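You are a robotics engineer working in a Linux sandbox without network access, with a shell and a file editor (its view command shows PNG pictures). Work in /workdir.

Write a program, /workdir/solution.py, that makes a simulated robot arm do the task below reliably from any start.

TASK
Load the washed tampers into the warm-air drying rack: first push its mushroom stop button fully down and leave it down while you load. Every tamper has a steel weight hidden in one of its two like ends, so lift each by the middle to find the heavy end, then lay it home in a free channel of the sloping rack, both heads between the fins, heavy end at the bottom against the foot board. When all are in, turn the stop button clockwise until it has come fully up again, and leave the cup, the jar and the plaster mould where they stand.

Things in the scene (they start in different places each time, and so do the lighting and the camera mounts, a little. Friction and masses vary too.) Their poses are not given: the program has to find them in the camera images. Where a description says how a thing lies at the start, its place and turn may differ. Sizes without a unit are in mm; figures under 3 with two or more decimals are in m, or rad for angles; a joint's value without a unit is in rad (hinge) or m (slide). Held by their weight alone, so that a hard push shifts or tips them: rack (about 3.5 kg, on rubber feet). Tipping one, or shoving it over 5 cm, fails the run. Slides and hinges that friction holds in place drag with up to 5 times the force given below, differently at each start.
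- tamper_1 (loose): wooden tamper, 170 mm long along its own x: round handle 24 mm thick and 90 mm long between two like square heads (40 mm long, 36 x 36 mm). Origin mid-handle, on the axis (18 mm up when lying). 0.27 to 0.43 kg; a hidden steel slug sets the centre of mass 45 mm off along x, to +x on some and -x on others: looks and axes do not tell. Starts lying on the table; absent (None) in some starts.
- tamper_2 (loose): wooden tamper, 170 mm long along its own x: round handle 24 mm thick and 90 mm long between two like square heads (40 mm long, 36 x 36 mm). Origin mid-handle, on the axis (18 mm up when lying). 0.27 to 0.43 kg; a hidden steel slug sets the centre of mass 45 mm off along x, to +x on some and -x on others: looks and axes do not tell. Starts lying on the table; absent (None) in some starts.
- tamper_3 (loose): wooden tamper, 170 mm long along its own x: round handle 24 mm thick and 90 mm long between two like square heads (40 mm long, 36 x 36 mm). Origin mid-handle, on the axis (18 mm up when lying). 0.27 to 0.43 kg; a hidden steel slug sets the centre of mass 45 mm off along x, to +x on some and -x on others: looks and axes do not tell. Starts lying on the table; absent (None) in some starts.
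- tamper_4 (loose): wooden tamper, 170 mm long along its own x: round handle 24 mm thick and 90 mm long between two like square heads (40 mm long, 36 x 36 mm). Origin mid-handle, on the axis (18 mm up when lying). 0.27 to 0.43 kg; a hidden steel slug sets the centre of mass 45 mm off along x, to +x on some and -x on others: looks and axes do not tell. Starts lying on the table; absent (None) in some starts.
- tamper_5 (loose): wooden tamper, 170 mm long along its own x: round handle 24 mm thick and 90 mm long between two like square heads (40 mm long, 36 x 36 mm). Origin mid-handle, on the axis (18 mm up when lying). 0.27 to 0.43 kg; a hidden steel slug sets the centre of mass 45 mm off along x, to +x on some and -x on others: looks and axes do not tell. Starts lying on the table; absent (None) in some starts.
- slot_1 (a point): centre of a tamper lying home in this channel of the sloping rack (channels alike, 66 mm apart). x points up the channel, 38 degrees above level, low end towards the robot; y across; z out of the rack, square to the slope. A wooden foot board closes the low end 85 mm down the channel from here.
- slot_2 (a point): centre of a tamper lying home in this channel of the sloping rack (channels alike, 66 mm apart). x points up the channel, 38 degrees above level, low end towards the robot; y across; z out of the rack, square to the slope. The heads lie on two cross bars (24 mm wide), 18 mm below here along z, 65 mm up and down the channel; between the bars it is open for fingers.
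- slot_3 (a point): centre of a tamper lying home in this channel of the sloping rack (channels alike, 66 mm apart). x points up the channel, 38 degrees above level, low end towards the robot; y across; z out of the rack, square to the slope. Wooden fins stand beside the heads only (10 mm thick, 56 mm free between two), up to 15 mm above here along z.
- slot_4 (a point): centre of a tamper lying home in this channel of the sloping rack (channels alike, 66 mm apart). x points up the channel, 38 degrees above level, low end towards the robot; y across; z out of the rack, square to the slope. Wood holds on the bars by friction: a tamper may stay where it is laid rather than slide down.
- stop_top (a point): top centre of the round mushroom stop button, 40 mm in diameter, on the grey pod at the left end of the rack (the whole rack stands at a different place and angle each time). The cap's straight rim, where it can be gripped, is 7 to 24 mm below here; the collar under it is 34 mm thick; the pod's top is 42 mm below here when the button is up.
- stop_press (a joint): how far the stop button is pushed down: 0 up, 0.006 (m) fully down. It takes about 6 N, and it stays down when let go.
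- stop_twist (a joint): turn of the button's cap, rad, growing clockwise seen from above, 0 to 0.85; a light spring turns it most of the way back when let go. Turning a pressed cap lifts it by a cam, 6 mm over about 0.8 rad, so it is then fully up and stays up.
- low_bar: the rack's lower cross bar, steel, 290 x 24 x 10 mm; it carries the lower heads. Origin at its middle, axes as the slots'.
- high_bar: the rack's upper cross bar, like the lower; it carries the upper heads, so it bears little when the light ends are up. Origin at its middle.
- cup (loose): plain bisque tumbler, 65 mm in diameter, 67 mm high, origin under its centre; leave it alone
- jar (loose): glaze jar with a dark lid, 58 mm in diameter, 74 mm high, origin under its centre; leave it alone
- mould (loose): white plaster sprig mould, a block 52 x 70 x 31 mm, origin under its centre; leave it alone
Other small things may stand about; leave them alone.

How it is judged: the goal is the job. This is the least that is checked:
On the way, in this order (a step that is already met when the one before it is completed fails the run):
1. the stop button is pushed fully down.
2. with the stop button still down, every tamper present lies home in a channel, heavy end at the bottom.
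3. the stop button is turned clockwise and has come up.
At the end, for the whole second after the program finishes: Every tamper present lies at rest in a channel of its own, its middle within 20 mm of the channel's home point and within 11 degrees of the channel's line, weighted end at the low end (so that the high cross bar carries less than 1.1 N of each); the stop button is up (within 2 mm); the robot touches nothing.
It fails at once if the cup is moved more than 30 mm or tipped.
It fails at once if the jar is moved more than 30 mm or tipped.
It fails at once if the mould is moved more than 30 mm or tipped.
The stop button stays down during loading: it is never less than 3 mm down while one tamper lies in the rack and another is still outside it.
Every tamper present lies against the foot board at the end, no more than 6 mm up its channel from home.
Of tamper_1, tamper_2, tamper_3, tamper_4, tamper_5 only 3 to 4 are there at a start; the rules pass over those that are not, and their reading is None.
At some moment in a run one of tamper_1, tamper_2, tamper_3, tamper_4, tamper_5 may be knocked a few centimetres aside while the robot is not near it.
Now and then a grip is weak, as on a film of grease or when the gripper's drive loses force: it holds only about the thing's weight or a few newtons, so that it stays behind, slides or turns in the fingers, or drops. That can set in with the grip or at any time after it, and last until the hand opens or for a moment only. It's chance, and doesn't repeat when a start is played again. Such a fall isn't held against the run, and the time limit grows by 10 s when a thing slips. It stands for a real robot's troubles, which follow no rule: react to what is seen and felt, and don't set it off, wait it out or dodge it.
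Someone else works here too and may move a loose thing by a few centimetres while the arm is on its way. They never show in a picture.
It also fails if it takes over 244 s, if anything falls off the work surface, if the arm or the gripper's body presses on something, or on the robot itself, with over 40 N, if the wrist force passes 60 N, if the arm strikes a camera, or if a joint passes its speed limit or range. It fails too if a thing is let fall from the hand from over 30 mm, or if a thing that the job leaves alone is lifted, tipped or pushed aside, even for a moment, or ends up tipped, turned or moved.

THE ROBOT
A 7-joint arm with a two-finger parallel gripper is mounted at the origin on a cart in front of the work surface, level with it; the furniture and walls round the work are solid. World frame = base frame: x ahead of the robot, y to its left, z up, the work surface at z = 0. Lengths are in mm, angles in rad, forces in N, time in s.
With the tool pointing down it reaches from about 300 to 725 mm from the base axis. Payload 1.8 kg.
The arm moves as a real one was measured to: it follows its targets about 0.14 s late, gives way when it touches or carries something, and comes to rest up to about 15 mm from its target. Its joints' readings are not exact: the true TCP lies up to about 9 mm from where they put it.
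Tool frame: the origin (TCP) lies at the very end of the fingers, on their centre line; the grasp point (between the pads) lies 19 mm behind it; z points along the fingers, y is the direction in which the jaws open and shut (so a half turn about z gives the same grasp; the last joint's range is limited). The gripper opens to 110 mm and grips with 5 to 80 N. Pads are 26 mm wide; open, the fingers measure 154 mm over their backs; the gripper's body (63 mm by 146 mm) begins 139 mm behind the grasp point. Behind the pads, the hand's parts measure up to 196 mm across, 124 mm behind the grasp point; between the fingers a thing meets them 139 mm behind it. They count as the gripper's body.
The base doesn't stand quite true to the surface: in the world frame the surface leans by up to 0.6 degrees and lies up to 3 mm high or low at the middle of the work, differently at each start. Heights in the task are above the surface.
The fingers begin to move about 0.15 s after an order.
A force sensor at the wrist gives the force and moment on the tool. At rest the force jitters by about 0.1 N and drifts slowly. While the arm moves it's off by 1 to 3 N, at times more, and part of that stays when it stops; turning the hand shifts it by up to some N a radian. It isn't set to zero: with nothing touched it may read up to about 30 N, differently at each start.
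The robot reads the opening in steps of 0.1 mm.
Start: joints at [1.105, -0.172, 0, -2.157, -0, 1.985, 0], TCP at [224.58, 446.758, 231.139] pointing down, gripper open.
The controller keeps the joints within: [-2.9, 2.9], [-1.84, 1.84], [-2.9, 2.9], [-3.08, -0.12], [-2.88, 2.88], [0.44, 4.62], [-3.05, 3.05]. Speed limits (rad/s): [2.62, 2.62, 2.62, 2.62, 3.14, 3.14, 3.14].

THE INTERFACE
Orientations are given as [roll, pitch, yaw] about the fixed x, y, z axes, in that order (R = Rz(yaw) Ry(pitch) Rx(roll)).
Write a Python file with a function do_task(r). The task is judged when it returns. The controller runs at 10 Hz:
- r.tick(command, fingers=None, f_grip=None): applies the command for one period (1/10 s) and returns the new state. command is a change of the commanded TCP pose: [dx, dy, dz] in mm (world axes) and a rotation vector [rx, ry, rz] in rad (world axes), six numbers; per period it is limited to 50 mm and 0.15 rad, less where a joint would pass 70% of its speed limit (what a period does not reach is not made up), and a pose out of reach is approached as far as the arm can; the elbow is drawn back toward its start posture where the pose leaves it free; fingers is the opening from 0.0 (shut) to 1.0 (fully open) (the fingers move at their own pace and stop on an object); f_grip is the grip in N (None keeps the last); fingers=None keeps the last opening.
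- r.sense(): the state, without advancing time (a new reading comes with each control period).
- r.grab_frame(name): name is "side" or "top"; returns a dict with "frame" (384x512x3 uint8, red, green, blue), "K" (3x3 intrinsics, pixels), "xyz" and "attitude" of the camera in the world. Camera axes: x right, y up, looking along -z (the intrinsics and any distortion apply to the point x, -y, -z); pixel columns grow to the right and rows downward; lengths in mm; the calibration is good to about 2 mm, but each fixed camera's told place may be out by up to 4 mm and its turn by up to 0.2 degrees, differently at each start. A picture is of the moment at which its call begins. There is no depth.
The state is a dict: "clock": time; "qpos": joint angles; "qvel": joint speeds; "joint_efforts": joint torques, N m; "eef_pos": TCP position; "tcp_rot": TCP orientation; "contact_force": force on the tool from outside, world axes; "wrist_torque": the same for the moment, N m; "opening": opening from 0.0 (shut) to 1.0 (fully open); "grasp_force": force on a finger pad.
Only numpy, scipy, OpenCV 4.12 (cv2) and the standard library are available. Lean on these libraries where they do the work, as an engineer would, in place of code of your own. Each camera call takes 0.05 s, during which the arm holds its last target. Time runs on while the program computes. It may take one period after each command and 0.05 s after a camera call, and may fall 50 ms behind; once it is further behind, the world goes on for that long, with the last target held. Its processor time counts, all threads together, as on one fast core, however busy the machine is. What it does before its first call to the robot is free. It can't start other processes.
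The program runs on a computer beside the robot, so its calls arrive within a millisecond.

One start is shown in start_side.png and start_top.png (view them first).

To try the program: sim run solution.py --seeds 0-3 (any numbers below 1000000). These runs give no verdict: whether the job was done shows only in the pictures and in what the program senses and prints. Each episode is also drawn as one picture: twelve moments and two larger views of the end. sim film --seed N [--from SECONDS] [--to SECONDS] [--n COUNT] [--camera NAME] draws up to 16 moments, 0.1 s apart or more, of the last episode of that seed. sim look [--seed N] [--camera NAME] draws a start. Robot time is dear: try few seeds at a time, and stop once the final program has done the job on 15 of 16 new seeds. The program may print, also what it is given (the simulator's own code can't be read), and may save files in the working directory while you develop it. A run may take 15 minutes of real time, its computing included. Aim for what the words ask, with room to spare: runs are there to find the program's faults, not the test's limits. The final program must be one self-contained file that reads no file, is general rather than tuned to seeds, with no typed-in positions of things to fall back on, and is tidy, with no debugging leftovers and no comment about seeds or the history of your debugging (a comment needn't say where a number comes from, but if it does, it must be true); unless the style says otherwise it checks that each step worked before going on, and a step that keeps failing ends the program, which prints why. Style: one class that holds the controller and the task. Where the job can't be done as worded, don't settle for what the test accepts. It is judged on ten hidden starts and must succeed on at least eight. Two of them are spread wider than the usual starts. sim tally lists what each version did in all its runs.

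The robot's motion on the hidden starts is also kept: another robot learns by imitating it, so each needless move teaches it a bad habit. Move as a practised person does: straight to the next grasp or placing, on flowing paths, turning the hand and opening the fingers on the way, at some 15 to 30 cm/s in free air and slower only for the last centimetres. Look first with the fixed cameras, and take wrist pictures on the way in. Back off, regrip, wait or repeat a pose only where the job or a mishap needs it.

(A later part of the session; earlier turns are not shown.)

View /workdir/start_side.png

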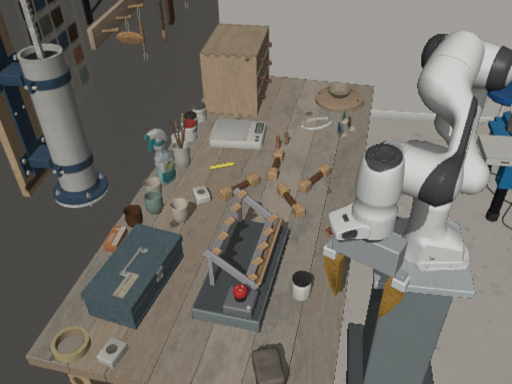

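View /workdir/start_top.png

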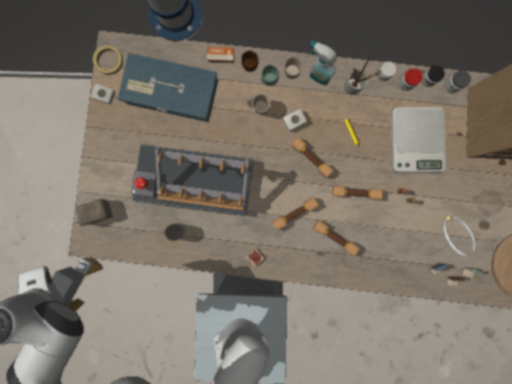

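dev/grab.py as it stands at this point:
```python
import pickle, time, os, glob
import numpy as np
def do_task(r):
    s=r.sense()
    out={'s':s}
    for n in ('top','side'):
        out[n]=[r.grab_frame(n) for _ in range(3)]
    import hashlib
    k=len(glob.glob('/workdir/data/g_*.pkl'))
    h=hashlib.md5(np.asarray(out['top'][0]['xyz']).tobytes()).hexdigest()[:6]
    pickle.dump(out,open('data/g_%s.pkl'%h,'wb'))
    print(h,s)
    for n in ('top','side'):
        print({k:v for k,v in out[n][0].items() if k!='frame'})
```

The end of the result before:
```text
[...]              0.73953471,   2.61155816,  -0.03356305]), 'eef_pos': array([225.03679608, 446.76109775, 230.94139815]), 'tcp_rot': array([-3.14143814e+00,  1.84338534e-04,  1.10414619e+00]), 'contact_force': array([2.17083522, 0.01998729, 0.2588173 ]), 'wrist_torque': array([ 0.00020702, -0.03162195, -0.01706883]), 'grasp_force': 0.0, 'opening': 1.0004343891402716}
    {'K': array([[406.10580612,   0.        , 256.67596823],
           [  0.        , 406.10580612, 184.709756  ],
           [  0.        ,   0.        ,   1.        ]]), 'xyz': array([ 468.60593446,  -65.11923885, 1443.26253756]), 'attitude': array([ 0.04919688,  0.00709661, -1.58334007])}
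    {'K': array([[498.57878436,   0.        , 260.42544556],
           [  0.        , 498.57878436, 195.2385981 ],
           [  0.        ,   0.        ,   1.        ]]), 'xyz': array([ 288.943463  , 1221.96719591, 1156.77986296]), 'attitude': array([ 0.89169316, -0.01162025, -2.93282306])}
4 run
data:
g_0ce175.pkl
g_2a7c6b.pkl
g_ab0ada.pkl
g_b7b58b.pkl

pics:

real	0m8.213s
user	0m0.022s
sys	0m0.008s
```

```bash
cd /workdir; mv data/g_b7b58b.pkl data/s0.pkl; mv data/g_2a7c6b.pkl data/s1.pkl; mv data/g_0ce175.pkl data/s2.pkl; mv data/g_ab0ada.pkl data/s3.pkl
sim run dev/grab.py --seeds 4-19 > /tmp/o.txt; python3 - <<'E'
import re,os
t=open('/tmp/o.txt').read()
for s,h in re.findall(r"seed (\d+): ran.*?printed:\s+(\w{6}) ",t,re.S):
    os.rename(f'data/g_{h}.pkl',f'data/s{s}.pkl')
import pickle,cv2,numpy as np
for cam in('top','side'):
  for b in range(2):
    ims=[pickle.load(open(f'data/s{i}.pkl','rb'))[cam][0]['frame'][:,:,::-1] for i in range(b*10,b*10+10)]
    ims+= [ims[0]*0]*2
    cv2.imwrite(f'/tmp/{cam}{b}.png',np.vstack([np.hstack(ims[i*4:i*4+4]) for i in range(3)]))
E
ls data pics; sim tally
```

View /tmp/top0.png

View /tmp/top1.png

View /tmp/side0.png

View /tmp/side1.png

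```text
data:
s0.pkl
s1.pkl
s10.pkl
s11.pkl
s12.pkl
s13.pkl
s14.pkl
s15.pkl
s16.pkl
s17.pkl
s18.pkl
s19.pkl
s2.pkl
s3.pkl
s4.pkl
s5.pkl
s6.pkl
s7.pkl
s8.pkl
s9.pkl

pics:
version 1, dev/grab.py: 20 runs, on seeds 0-19; peak wrist force 0 N, highest fall 0 mm, largest shift of a thing to be left alone 0 mm
The program as it stands hasn't run.
```

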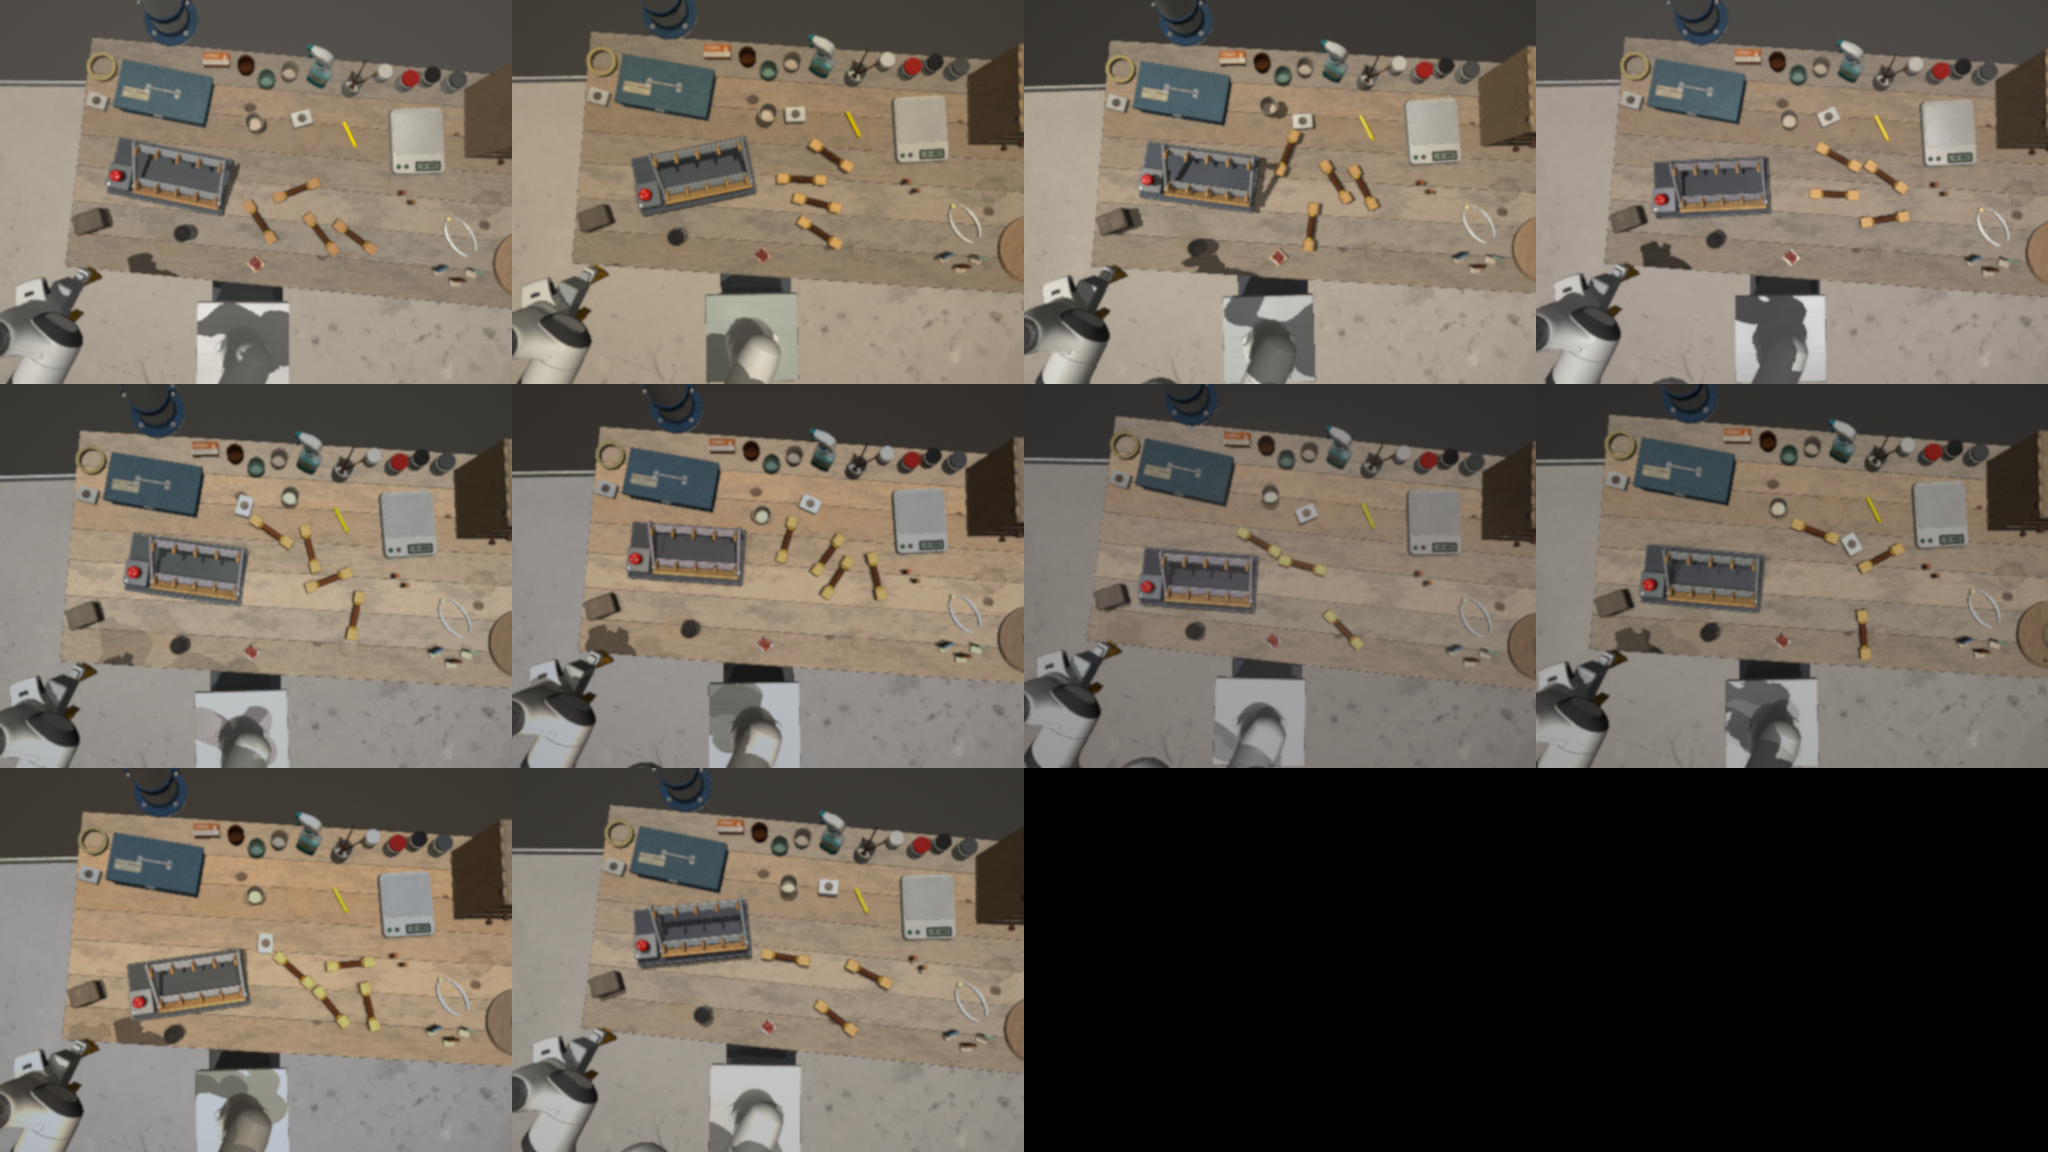

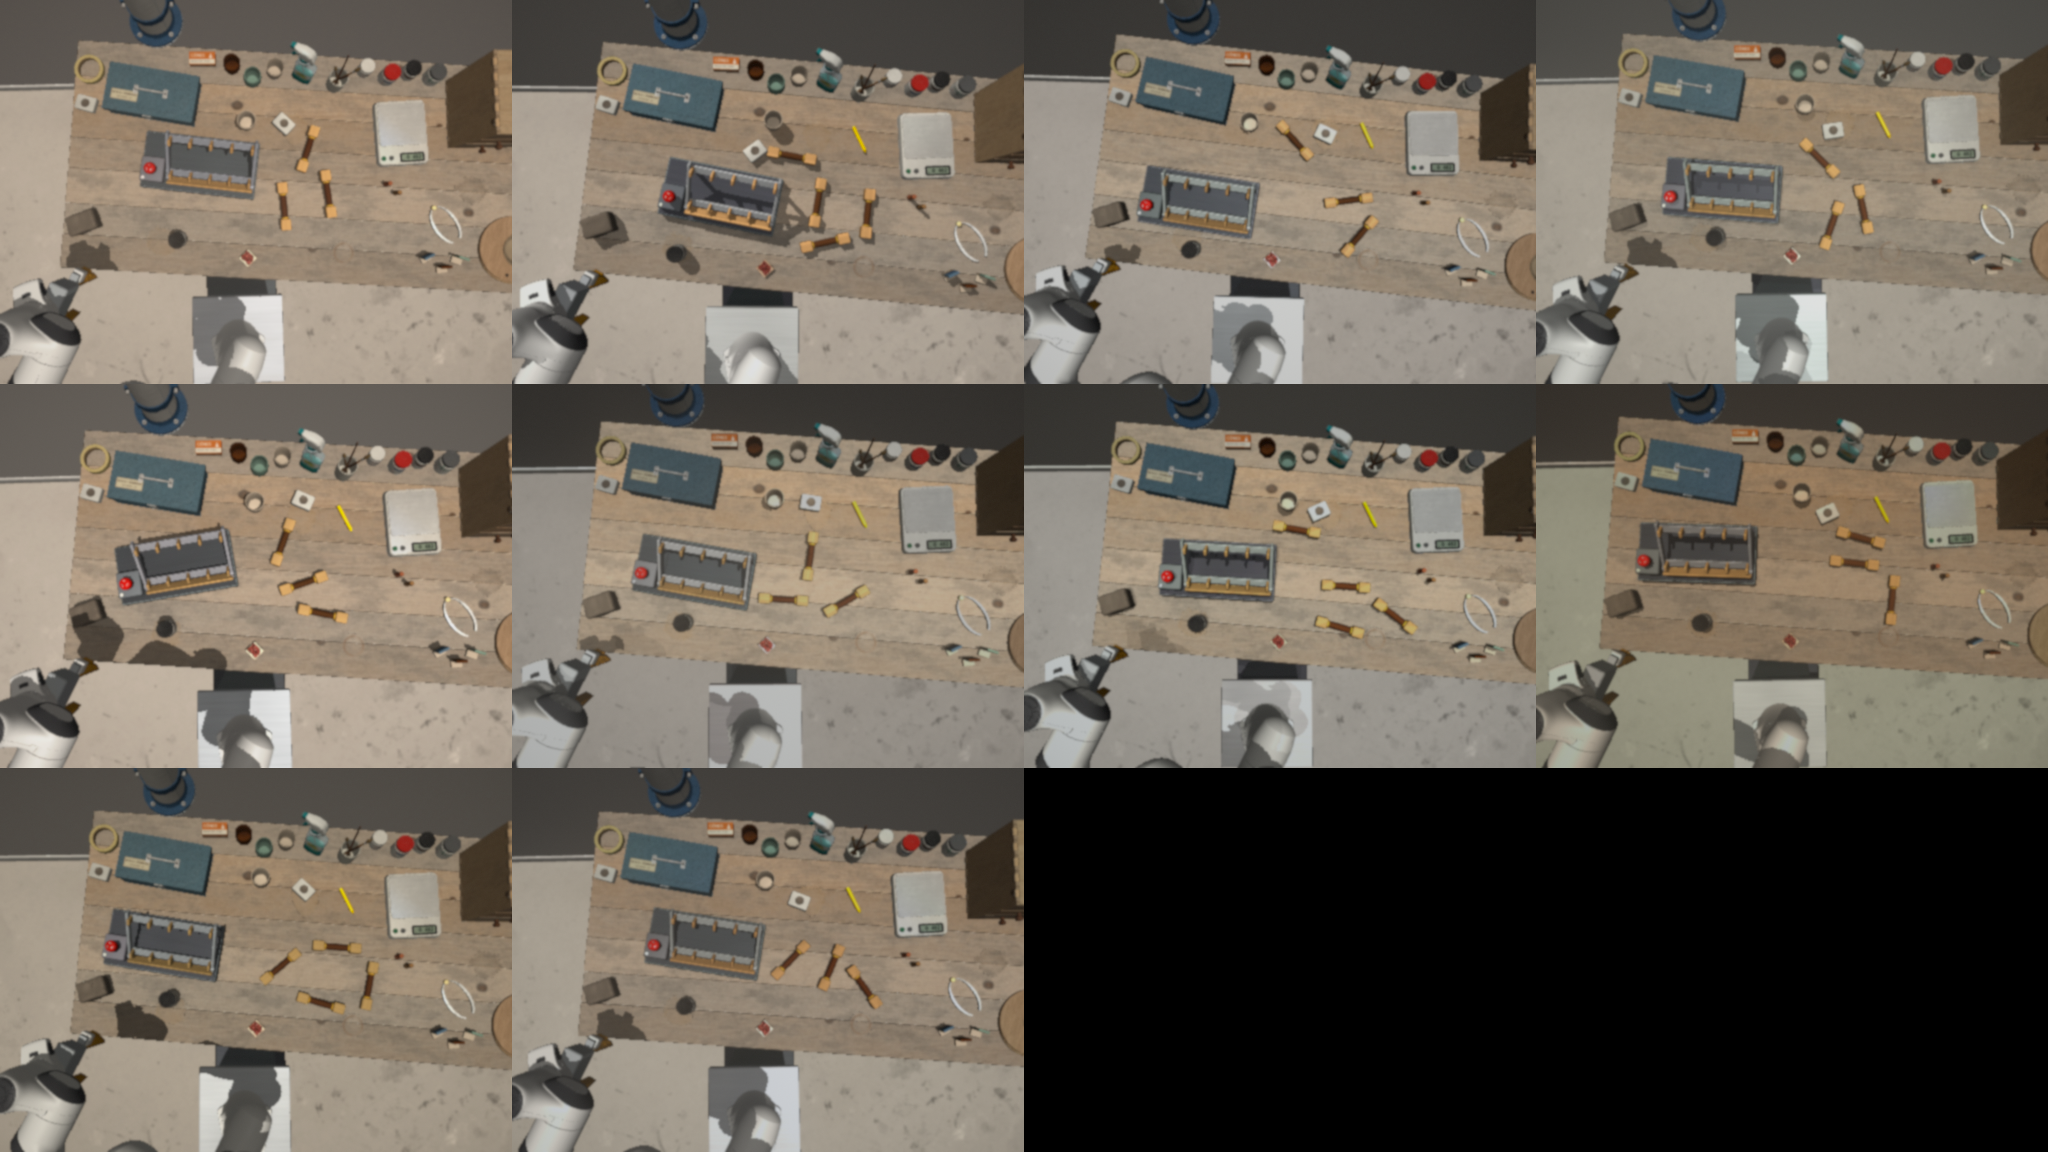

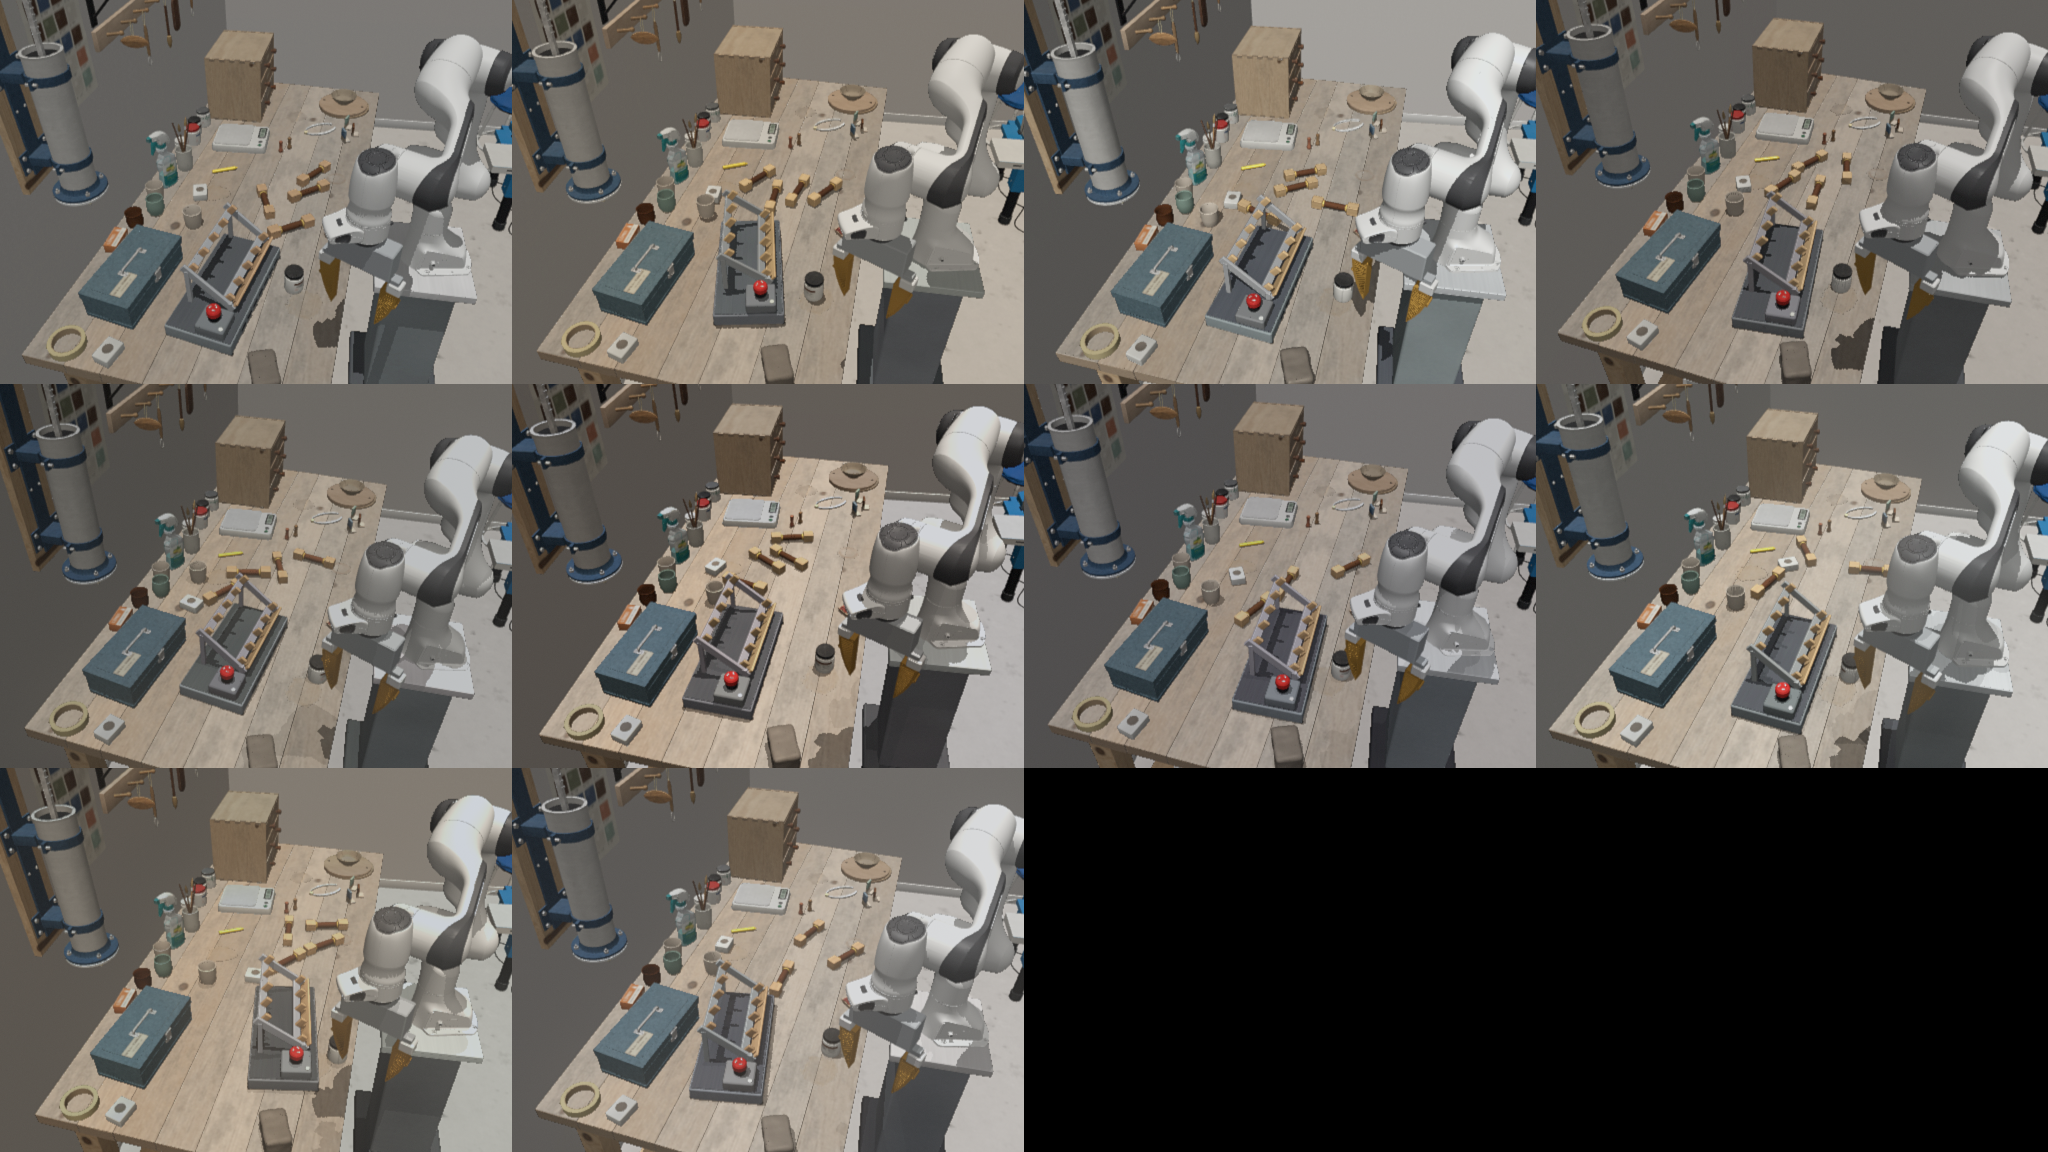

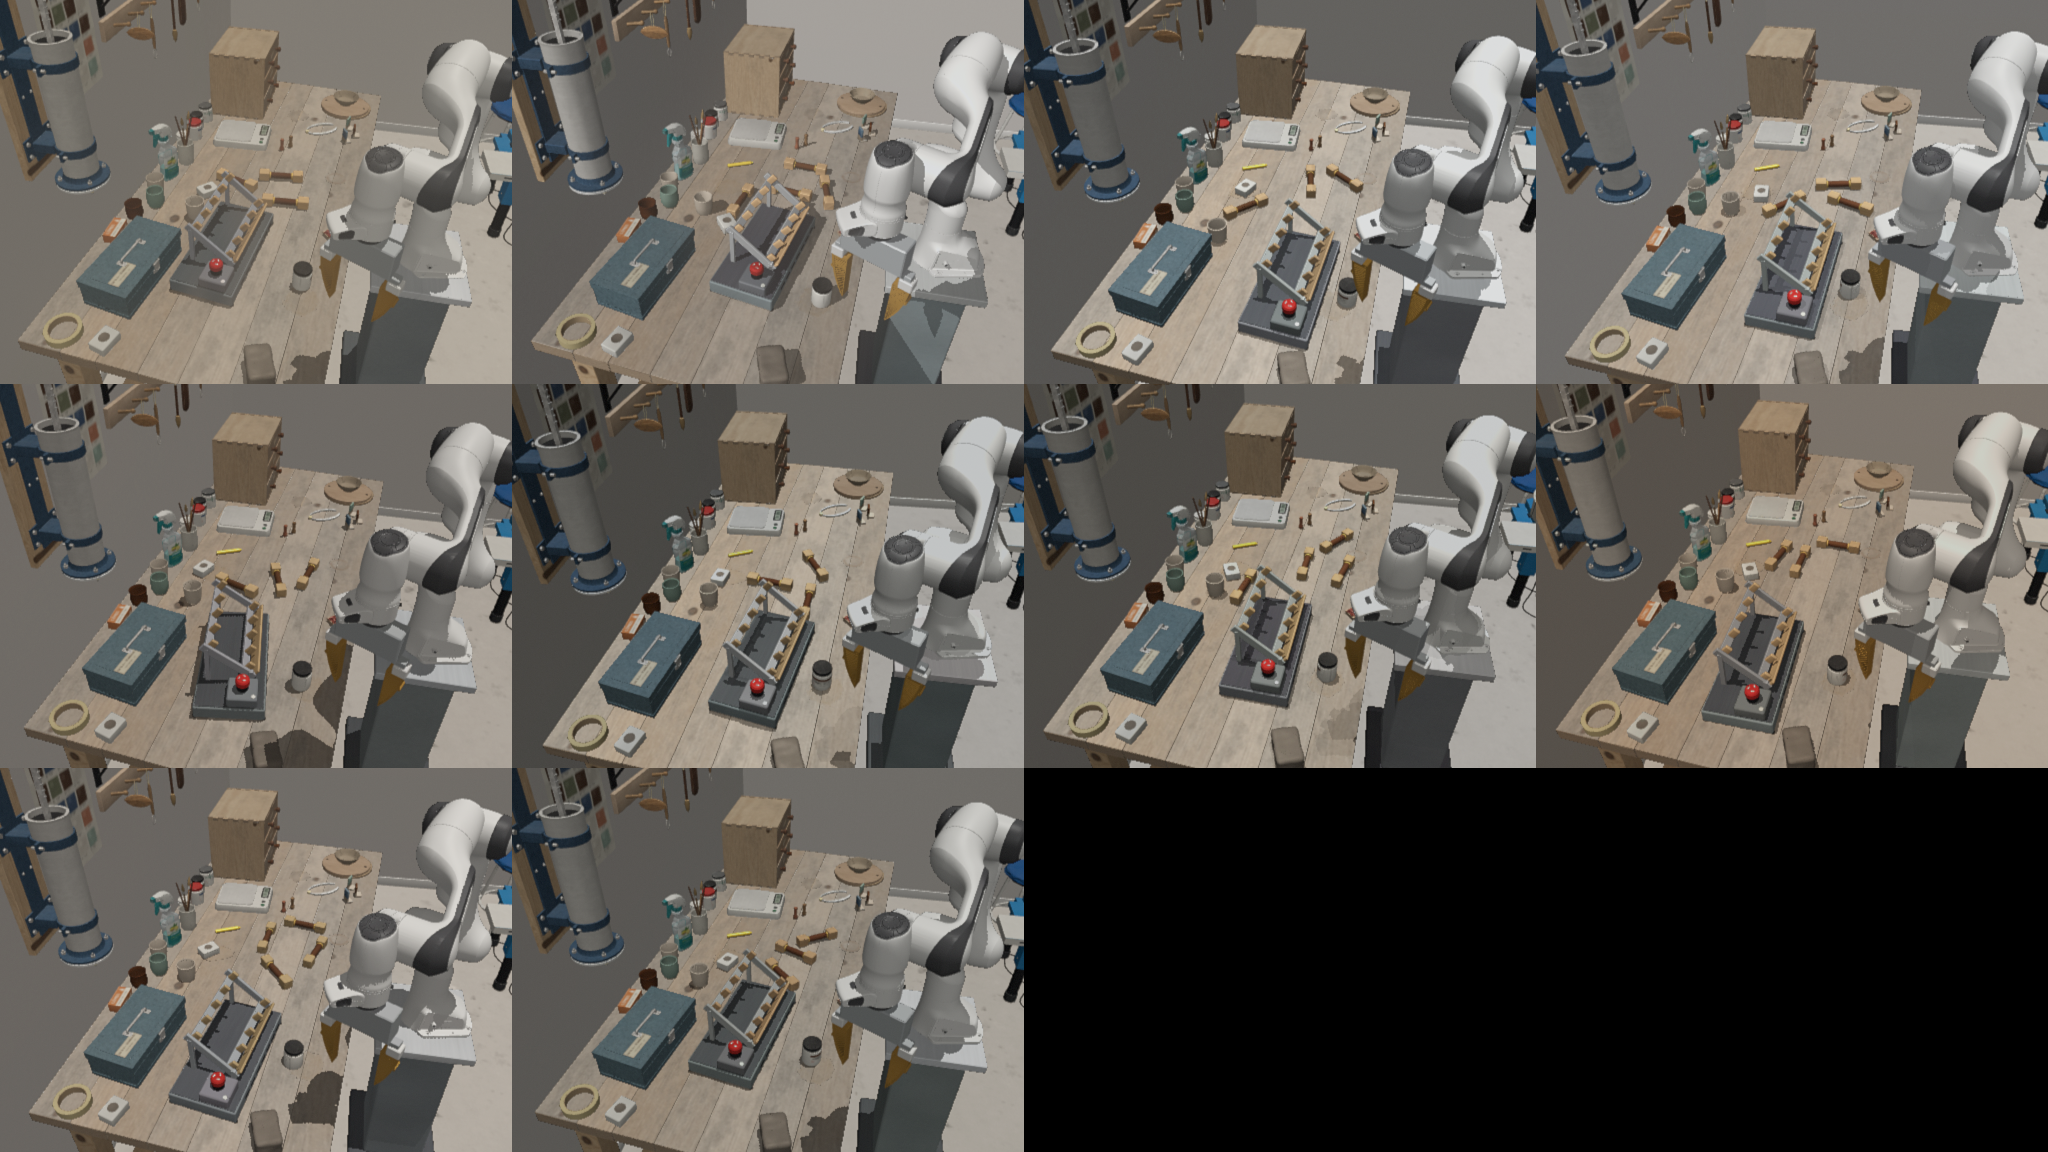

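```bash
cd /workdir; sim look --seed 1; sim look --seed 1 --camera foo; ls -la pics
cat > dev/c.py <<'E'
import pickle,cv2,numpy as np
from scipy.spatial.transform import Rotation as Rot
def load(i): return pickle.load(open(f'/workdir/data/s{i}.pkl','rb'))
def proj(f,P):
    R=Rot.from_euler('xyz',f['attitude']).as_matrix()
    p=(np.asarray(P,float)-f['xyz'])@R*[1,-1,-1]
    p=p@f['K'].T
    return p[...,:2]/p[...,2:]
def ray(f,uv):
    R=Rot.from_euler('xyz',f['attitude']).as_matrix()
    d=R@(np.linalg.solve(f['K'],[uv[0],uv[1],1])*[1,-1,-1]); return d/np.linalg.norm(d)
def tri(fs,uvs):
    A=0;b=0
    for f,uv in zip(fs,uvs):
        d=ray(f,uv);M=np.eye(3)-np.outer(d,d);A=A+M;b=b+M@f['xyz']
    return np.linalg.solve(A,b)
DH=[(0,333,0),(0,0,-1),(0,316,1),(82.5,0,1),(-82.5,384,-1),(0,0,1),(88,0,1)]
def fk(q):
    T=np.eye(4)
    for (a,d,al),t in zip(DH,q):
        ca,sa=(1,0) if al==0 else (0,al);c,s=np.cos(t),np.sin(t)
        T=T@np.array([[c,-s,0,a],[s*ca,c*ca,-sa,-sa*d],[s*sa,c*sa,ca,ca*d],[0,0,0,1]])
    return T
E
cd dev; python3 -c "
from c import *
s=load(0)['s'];T=fk(s['qpos']);print(T, (s['eef_pos']-T[:3,3])@T[:3,:3], Rot.from_matrix(T[:3,:3].T@Rot.from_euler('xyz',s['tcp_rot']).as_matrix()).as_rotvec())
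d=load(1)
print([np.std(d[c][0]['frame'].astype(float)-d[c][1]['frame']) for c in ('top','side')])
for i in range(20):
    d=load(i);uv=[]
    for c in('top','side'):
        im=np.mean([f['frame'] for f in d[c]],0)
        m=((im[...,0]>1.8*im[...,1])&(im[...,0]>1.8*im[...,2])&(im[...,0]>90)).astype('uint8')
        if c=='top': m[:,220:]=0;m[:100]=0
        else: m[:230]=0
        n,l,st,ce=cv2.connectedComponentsWithStats(m);k=1+st[1:,4].argmax();uv.append(ce[k])
    fs=[d['top'][0],d['side'][0]];P=tri(fs,uv);print(i,P.round(1),[(proj(f,P)-u).round(1) for f,u in zip(fs,uv)])
d=load(1)
a=np.mean([f['frame'] for f in d['top']],0)[120:230,105:255,::-1];b=np.mean([f['frame'] for f in d['side']],0)[185:335,185:290,::-1]
cv2.imwrite('/tmp/a.png',cv2.resize(a,None,fx=10,fy=10,interpolation=cv2.INTER_CUBIC));cv2.imwrite('/tmp/b.png',cv2.resize(b,None,fx=10,fy=10,interpolation=cv2.INTER_CUBIC))
"
```

View /tmp/a.png

View /tmp/b.png

```text
picture: /workdir/pics/look_1.png
total 260
drwxr-xr-x 2 agent agent   4096 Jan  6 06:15 .
drwxr-xr-x 5 agent agent   4096 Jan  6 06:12 ..
-rw-r--r-- 1 agent agent 255569 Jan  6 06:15 look_1.png
[[ 4.49867737e-01  8.93095166e-01 -2.09280466e-04  2.25095900e+02]
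 [ 8.93095171e-01 -4.49867764e-01 -1.06262356e-04  4.46802332e+02]
 [-1.89050931e-04 -1.39103368e-04 -9.99999972e-01  5.79243183e+02]
 [ 0.00000000e+00  0.00000000e+00  0.00000000e+00  1.00000000e+00]] [ 1.54438879e-15 -6.90126804e-13  3.48300000e+02] [ 1.67407589e-15 -1.92784696e-16  5.23990532e-17]
[np.float64(0.7829258322684914), np.float64(0.8563460412063546)]
0 [581.4 416.6 108.2] [array([0.2, 1.1]), array([-1.4, -0.1])]
1 [502.6 336.3 114.5] [array([-0. , -0.1]), array([0.2, 0. ])]
2 [570.9 388.  106. ] [array([-0. , -0.1]), array([0.2, 0. ])]
3 [492.5 379.1 110.3] [array([-0. , -0.1]), array([0.1, 0. ])]
4 [566.4 333.8 110.3] [array([-0.1, -0.5]), array([0.6, 0.1])]
5 [587.7 381.8 114.3] [array([0., 0.]), array([-0., -0.])]
6 [468.1 376.7 110.8] [array([-0. , -0.3]), array([0.3, 0. ])]
7 [488.5 381.3 114.6] [array([0. , 0.1]), array([-0.1, -0. ])]
8 [398.2 321.5 115.1] [array([0. , 0.2]), array([-0.2, -0. ])]
9 [565.3 382.3 100.5] [array([0.1, 0.6]), array([-0.7, -0.1])]
10 [605.2 276.6 105.6] [array([0. , 0.1]), array([-0.1, -0. ])]
11 [525.7 271.3 105.6] [array([-0.3, -1.8]), array([2.1, 0.2])]
12 [466.  379.1 112.1] [array([0. , 0.2]), array([-0.2, -0. ])]
13 [497.9 349.2 110.7] [array([0.1, 0.9]), array([-1.1, -0.1])]
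14 [520.5 372.3 110.5] [array([-0.1, -0.6]), array([0.7, 0.1])]
15 [529.2 363.5 112.1] [array([0. , 0.4]), array([-0.4, -0. ])]
16 [513.6 321.4 113.6] [array([-0.1, -0.7]), array([0.8, 0.1])]
17 [563.6 424.1 121.6] [array([0., 0.]), array([-0., -0.])]
18 [570.7 441.4 113.3] [array([0.1, 0.3]), array([-0.4, -0. ])]
19 [581.1 321.6 115.9] [array([-0.1, -0.5]), array([0.6, 0.1])]
refused: cameras: side, top
[ WARN:0@0.429] global loadsave.cpp:1063 imwrite_ Unsupported depth image for selected encoder is fallbacked to CV_8U.
```

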